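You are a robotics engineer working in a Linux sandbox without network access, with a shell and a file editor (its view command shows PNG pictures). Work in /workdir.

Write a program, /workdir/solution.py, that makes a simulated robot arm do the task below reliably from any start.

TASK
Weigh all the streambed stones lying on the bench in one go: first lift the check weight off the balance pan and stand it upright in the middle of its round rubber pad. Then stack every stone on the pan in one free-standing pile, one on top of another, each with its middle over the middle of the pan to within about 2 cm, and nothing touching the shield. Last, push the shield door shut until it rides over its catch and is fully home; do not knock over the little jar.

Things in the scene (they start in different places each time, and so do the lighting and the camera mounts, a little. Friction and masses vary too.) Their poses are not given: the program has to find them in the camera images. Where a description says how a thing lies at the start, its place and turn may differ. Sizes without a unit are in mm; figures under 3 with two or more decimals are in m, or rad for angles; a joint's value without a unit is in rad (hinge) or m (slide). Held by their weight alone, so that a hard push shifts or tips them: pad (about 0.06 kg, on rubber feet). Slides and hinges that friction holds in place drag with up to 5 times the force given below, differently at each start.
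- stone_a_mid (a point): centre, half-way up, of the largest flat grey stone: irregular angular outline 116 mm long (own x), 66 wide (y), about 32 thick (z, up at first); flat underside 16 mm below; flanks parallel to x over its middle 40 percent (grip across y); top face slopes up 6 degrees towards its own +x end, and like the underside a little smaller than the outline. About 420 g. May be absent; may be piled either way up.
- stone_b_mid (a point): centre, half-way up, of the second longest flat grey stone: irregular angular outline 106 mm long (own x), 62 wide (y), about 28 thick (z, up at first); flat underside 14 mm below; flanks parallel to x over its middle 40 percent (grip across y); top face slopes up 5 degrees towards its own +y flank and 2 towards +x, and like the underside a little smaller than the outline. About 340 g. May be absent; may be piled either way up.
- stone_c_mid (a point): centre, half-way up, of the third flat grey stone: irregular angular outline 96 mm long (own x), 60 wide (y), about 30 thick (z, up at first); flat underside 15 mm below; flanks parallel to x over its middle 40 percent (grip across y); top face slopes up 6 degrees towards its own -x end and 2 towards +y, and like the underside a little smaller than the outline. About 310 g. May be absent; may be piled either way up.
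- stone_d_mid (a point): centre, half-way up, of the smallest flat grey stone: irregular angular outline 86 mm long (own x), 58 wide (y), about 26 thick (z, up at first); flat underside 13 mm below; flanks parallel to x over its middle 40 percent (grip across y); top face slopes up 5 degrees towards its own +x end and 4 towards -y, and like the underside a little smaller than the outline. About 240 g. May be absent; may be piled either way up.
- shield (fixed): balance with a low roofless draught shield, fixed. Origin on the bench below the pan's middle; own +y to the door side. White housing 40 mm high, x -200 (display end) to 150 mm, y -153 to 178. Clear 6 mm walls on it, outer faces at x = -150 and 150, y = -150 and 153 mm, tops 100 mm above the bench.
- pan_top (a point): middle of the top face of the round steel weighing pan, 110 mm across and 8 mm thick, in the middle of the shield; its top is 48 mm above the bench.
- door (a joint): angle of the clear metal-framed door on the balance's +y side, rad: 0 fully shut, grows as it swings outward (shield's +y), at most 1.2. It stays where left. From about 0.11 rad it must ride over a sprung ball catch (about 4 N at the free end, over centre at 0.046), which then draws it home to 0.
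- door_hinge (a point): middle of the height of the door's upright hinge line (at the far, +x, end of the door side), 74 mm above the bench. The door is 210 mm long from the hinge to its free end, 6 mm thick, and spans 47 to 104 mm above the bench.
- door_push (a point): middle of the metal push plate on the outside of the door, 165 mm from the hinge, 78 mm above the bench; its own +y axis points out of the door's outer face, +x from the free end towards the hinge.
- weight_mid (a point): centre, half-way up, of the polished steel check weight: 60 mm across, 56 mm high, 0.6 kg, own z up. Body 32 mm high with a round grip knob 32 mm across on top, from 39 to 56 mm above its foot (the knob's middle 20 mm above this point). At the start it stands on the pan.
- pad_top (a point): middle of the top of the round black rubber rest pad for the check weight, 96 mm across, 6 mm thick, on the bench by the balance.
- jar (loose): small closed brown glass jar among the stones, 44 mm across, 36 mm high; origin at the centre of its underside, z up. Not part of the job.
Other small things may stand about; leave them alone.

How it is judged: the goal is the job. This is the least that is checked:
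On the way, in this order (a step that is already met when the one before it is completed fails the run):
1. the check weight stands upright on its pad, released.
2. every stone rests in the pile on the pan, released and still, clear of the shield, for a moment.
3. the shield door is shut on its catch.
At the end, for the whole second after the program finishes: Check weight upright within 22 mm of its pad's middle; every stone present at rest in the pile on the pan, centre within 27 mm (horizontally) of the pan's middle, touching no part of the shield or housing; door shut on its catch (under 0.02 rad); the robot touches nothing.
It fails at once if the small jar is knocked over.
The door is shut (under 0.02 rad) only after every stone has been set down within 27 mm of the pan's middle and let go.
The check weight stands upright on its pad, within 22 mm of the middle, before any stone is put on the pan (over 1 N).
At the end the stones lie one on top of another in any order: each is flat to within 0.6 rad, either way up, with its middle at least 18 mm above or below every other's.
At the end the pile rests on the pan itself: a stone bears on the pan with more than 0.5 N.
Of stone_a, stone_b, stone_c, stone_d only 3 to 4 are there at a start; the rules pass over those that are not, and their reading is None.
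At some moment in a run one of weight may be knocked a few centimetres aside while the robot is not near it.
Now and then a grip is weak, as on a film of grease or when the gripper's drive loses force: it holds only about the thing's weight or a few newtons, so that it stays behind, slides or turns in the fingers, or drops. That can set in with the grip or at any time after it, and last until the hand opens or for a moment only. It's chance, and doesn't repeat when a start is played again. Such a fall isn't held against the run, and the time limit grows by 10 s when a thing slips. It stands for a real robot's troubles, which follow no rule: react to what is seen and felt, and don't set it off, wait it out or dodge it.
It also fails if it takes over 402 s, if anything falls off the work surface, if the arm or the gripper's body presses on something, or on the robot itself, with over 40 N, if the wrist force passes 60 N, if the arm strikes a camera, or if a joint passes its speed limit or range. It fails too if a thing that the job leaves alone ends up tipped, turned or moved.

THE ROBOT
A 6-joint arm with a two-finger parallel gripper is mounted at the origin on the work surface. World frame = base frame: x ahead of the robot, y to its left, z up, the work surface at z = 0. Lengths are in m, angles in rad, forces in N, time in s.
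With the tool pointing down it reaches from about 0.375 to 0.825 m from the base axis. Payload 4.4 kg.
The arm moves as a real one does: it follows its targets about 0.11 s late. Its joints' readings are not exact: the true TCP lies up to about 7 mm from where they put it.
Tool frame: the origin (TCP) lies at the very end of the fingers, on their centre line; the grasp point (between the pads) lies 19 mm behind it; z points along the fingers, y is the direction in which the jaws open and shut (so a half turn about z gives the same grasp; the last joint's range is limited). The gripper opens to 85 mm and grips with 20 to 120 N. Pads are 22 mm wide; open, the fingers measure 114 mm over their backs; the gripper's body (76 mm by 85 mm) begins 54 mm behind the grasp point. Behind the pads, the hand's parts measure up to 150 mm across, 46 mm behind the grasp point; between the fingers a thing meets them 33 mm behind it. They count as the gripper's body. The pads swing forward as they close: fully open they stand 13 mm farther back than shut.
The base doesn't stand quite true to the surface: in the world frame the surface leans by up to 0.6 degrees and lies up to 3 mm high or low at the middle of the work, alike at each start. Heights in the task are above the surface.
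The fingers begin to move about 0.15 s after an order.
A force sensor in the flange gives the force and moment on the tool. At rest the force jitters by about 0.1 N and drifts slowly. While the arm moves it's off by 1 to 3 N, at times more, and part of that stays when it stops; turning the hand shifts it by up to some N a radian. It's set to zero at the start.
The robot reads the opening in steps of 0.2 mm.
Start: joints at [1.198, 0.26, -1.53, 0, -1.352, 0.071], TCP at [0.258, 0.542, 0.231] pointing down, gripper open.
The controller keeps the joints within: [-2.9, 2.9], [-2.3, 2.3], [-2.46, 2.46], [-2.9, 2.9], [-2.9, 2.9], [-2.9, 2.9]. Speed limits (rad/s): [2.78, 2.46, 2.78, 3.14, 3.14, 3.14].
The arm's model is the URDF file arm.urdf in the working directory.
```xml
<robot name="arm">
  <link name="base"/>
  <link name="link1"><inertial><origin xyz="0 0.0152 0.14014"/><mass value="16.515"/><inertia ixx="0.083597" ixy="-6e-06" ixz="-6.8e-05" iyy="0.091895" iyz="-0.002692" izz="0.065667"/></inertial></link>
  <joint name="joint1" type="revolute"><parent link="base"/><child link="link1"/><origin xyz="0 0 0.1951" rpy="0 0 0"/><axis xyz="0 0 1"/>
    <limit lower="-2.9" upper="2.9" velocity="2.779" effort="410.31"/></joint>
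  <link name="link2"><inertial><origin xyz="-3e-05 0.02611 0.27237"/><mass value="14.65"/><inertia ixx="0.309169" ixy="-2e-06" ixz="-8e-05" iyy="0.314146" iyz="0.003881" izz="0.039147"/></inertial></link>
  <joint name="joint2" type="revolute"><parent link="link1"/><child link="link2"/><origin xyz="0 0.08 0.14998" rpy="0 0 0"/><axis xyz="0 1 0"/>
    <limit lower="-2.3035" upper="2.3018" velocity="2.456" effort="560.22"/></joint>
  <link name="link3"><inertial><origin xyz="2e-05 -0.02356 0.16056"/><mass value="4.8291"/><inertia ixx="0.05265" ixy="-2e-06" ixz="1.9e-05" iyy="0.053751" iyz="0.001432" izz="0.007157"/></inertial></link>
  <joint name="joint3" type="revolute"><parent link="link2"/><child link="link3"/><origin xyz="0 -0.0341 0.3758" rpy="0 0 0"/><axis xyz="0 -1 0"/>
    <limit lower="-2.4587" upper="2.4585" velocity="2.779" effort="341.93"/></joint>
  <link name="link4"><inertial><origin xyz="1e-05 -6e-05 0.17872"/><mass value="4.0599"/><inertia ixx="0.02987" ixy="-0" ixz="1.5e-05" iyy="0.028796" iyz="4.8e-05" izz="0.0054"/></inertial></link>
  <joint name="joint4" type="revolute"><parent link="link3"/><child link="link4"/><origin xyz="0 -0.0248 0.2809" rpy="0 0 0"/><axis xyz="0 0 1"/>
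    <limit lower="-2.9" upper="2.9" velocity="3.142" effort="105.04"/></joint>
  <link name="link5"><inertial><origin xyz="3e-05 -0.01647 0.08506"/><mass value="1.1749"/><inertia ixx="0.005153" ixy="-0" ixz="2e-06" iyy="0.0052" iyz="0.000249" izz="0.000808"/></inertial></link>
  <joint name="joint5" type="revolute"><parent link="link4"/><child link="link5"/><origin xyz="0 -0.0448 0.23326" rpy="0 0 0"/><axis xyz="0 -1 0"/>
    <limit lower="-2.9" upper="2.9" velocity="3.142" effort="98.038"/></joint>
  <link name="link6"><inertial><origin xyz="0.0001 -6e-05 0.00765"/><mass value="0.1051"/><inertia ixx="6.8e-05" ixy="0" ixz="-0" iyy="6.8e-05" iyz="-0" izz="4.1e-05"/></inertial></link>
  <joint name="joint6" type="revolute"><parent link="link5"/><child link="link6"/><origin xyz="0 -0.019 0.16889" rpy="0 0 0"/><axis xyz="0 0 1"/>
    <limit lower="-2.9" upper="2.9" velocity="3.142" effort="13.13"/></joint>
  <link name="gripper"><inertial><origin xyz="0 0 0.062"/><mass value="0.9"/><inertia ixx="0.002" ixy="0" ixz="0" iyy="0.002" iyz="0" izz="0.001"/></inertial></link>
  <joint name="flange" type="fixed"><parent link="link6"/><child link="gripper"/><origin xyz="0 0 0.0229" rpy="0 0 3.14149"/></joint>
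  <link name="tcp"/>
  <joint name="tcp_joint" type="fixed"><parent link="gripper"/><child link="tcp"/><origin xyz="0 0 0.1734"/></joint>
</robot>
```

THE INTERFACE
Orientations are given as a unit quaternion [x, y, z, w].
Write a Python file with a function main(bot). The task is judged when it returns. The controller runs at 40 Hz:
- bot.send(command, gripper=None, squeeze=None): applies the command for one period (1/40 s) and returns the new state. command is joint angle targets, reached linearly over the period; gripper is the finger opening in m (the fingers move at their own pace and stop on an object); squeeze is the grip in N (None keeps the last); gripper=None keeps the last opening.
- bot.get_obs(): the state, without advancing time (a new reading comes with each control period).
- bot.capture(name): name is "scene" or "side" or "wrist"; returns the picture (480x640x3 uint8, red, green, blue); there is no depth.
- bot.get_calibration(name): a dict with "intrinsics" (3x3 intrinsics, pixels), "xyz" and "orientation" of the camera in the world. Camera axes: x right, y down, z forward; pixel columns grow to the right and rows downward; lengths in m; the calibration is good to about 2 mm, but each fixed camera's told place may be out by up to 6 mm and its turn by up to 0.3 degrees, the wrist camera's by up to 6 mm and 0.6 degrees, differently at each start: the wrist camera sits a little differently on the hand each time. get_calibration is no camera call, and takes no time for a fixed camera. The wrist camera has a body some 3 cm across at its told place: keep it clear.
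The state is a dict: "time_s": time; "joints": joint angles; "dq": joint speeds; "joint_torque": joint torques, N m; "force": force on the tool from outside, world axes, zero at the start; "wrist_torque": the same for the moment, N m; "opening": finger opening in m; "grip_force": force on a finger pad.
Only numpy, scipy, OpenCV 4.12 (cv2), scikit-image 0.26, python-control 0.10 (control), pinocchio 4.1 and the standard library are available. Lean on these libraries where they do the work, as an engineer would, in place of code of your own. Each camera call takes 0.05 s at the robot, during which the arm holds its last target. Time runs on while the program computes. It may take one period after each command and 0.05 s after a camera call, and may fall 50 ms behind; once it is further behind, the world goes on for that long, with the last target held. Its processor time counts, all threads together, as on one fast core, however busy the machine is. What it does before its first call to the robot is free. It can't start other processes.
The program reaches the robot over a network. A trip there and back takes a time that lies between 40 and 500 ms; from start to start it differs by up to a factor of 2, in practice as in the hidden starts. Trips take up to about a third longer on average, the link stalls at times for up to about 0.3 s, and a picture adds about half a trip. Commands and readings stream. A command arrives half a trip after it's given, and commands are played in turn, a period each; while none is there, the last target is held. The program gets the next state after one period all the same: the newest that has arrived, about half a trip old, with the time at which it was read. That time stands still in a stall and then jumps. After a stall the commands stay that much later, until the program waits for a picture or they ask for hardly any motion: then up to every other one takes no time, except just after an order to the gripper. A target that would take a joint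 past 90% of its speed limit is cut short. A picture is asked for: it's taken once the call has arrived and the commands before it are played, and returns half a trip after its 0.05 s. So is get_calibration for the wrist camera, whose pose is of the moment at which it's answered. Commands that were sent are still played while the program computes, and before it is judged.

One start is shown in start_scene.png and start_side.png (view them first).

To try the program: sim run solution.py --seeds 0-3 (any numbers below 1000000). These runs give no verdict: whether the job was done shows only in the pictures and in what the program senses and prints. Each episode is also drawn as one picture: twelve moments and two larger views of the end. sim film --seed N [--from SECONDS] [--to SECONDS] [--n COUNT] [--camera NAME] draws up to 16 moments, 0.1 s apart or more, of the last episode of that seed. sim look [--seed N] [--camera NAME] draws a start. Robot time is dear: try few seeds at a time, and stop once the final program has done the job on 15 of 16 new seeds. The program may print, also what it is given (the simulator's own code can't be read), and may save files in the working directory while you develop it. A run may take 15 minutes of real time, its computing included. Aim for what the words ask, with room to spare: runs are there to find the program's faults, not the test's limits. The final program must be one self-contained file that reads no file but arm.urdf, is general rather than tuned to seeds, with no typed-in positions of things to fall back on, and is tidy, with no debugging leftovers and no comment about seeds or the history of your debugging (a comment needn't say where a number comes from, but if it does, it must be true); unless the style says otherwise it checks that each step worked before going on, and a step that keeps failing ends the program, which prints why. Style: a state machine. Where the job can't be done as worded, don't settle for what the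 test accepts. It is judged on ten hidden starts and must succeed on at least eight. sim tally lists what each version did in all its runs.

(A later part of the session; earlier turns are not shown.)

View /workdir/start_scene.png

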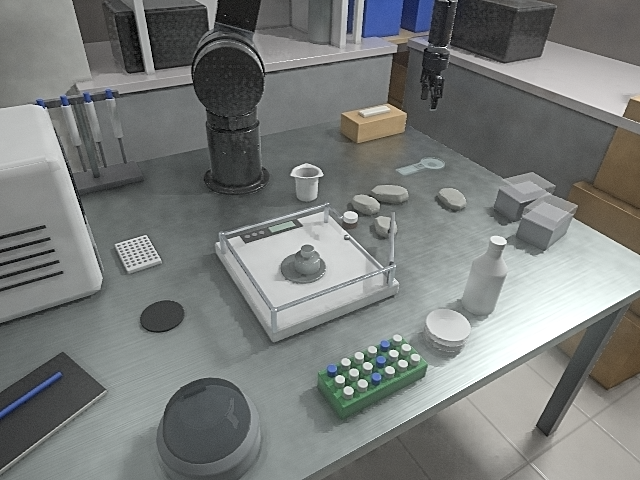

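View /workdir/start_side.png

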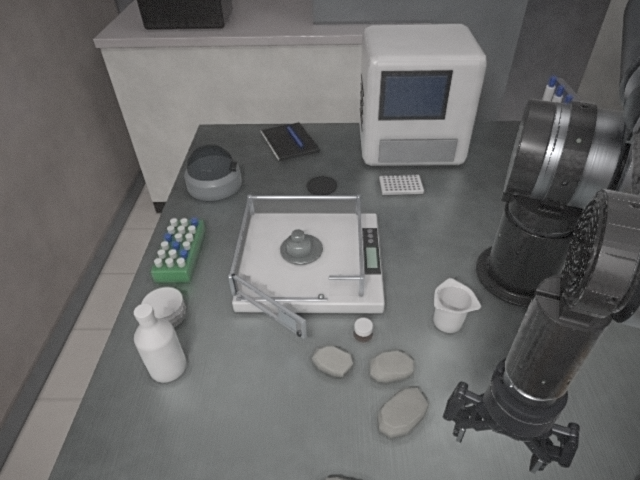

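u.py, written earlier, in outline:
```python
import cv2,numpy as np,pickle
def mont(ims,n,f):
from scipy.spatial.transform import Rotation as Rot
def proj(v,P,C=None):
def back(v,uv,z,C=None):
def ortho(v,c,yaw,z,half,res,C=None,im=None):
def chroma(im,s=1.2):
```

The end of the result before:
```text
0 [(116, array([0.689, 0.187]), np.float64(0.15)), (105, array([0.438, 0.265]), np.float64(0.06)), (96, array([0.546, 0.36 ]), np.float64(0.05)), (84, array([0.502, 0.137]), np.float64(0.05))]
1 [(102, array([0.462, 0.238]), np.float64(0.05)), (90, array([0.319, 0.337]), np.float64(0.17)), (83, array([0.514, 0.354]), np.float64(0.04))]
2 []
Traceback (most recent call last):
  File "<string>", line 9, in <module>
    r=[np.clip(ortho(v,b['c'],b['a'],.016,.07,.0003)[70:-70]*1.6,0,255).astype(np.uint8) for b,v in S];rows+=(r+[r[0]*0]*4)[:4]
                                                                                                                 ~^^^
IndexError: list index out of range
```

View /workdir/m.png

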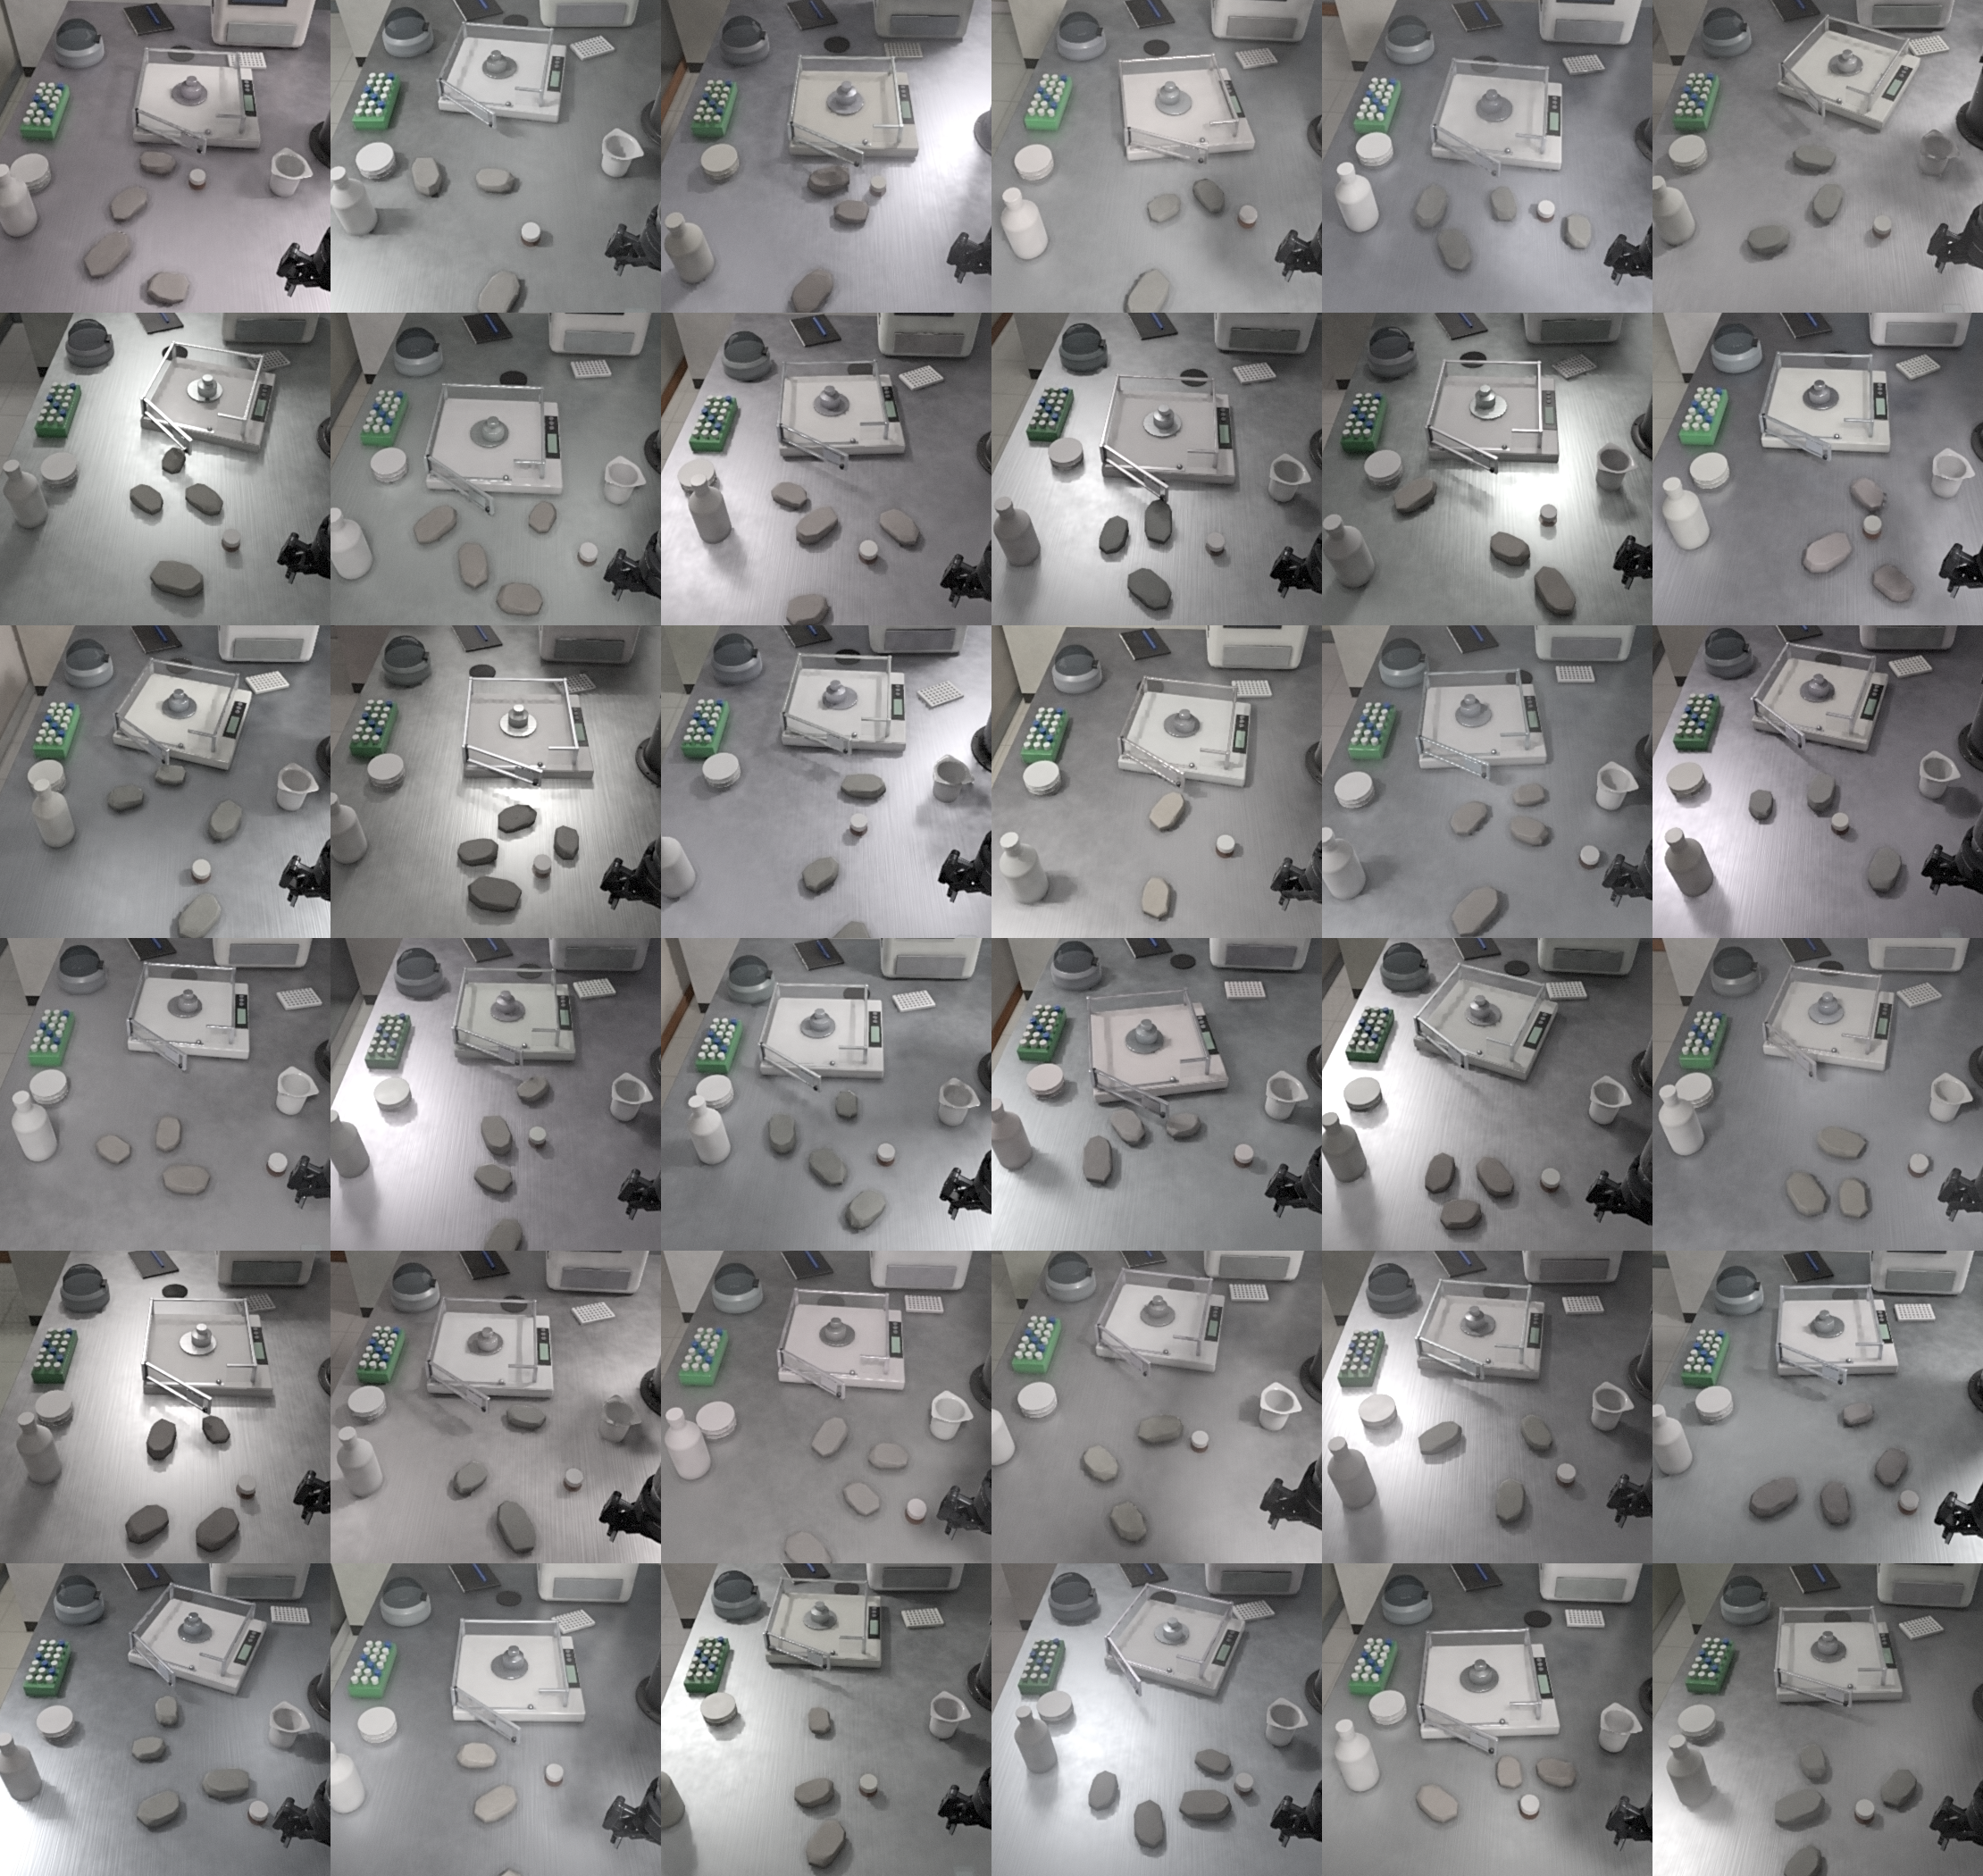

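```bash
cd /workdir; sed -i 's/n>.035/n>.025/;s/3500<M/3300<M/' u.py; cat > t1.py <<'E'
from u import *
rows=[]
for s in range(6):
    B=[(b,v) for v in D[s][2:11] for b in blobs(v)];B.sort(key=lambda x:x[0]['off']);S=[]
    for b,v in B:
        if all(np.linalg.norm(b['c']-x[0]['c'])>.04 for x in S):S.append((b,v))
    S.sort(key=lambda x:-x[0]['L']);print(s,[(round(b['L']*1e3),b['c'].round(3),round(b['off'],2)) for b,v in S])
    r=[np.clip(ortho(v,b['c'],b['a'],.016,.07,.0003)[70:-70]*1.6,0,255).astype(np.uint8) for b,v in S];rows+=(r+[r[0]*0]*4)[:4]
mont(rows,4,'m.png')
E
python t1.py
```

View /workdir/m.png

```text
0 [(118, array([0.689, 0.187]), np.float64(0.15)), (106, array([0.438, 0.264]), np.float64(0.06)), (97, array([0.546, 0.36 ]), np.float64(0.05)), (86, array([0.502, 0.137]), np.float64(0.05))]
1 [(104, array([0.462, 0.238]), np.float64(0.05)), (93, array([0.32 , 0.337]), np.float64(0.17)), (86, array([0.514, 0.354]), np.float64(0.04))]
2 [(116, array([0.481, 0.213]), np.float64(0.07)), (103, array([0.526, 0.339]), np.float64(0.05)), (93, array([0.483, 0.052]), np.float64(0.13)), (83, array([0.495, 0.449]), np.float64(0.01))]
3 [(115, array([0.619, 0.175]), np.float64(0.06)), (107, array([0.353, 0.228]), np.float64(0.15)), (97, array([0.532, 0.236]), np.float64(0.09)), (87, array([0.627, 0.323]), np.float64(0.05))]
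4 [(113, array([0.583, 0.375]), np.float64(0.09)), (106, array([0.382, 0.378]), np.float64(0.1)), (97, array([0.415, 0.249]), np.float64(0.08)), (87, array([0.466, 0.526]), np.float64(0.09))]
5 [(116, array([0.589, 0.337]), np.float64(0.09)), (96, array([0.397, 0.416]), np.float64(0.1)), (85, array([0.466, 0.265]), np.float64(0.03))]
```

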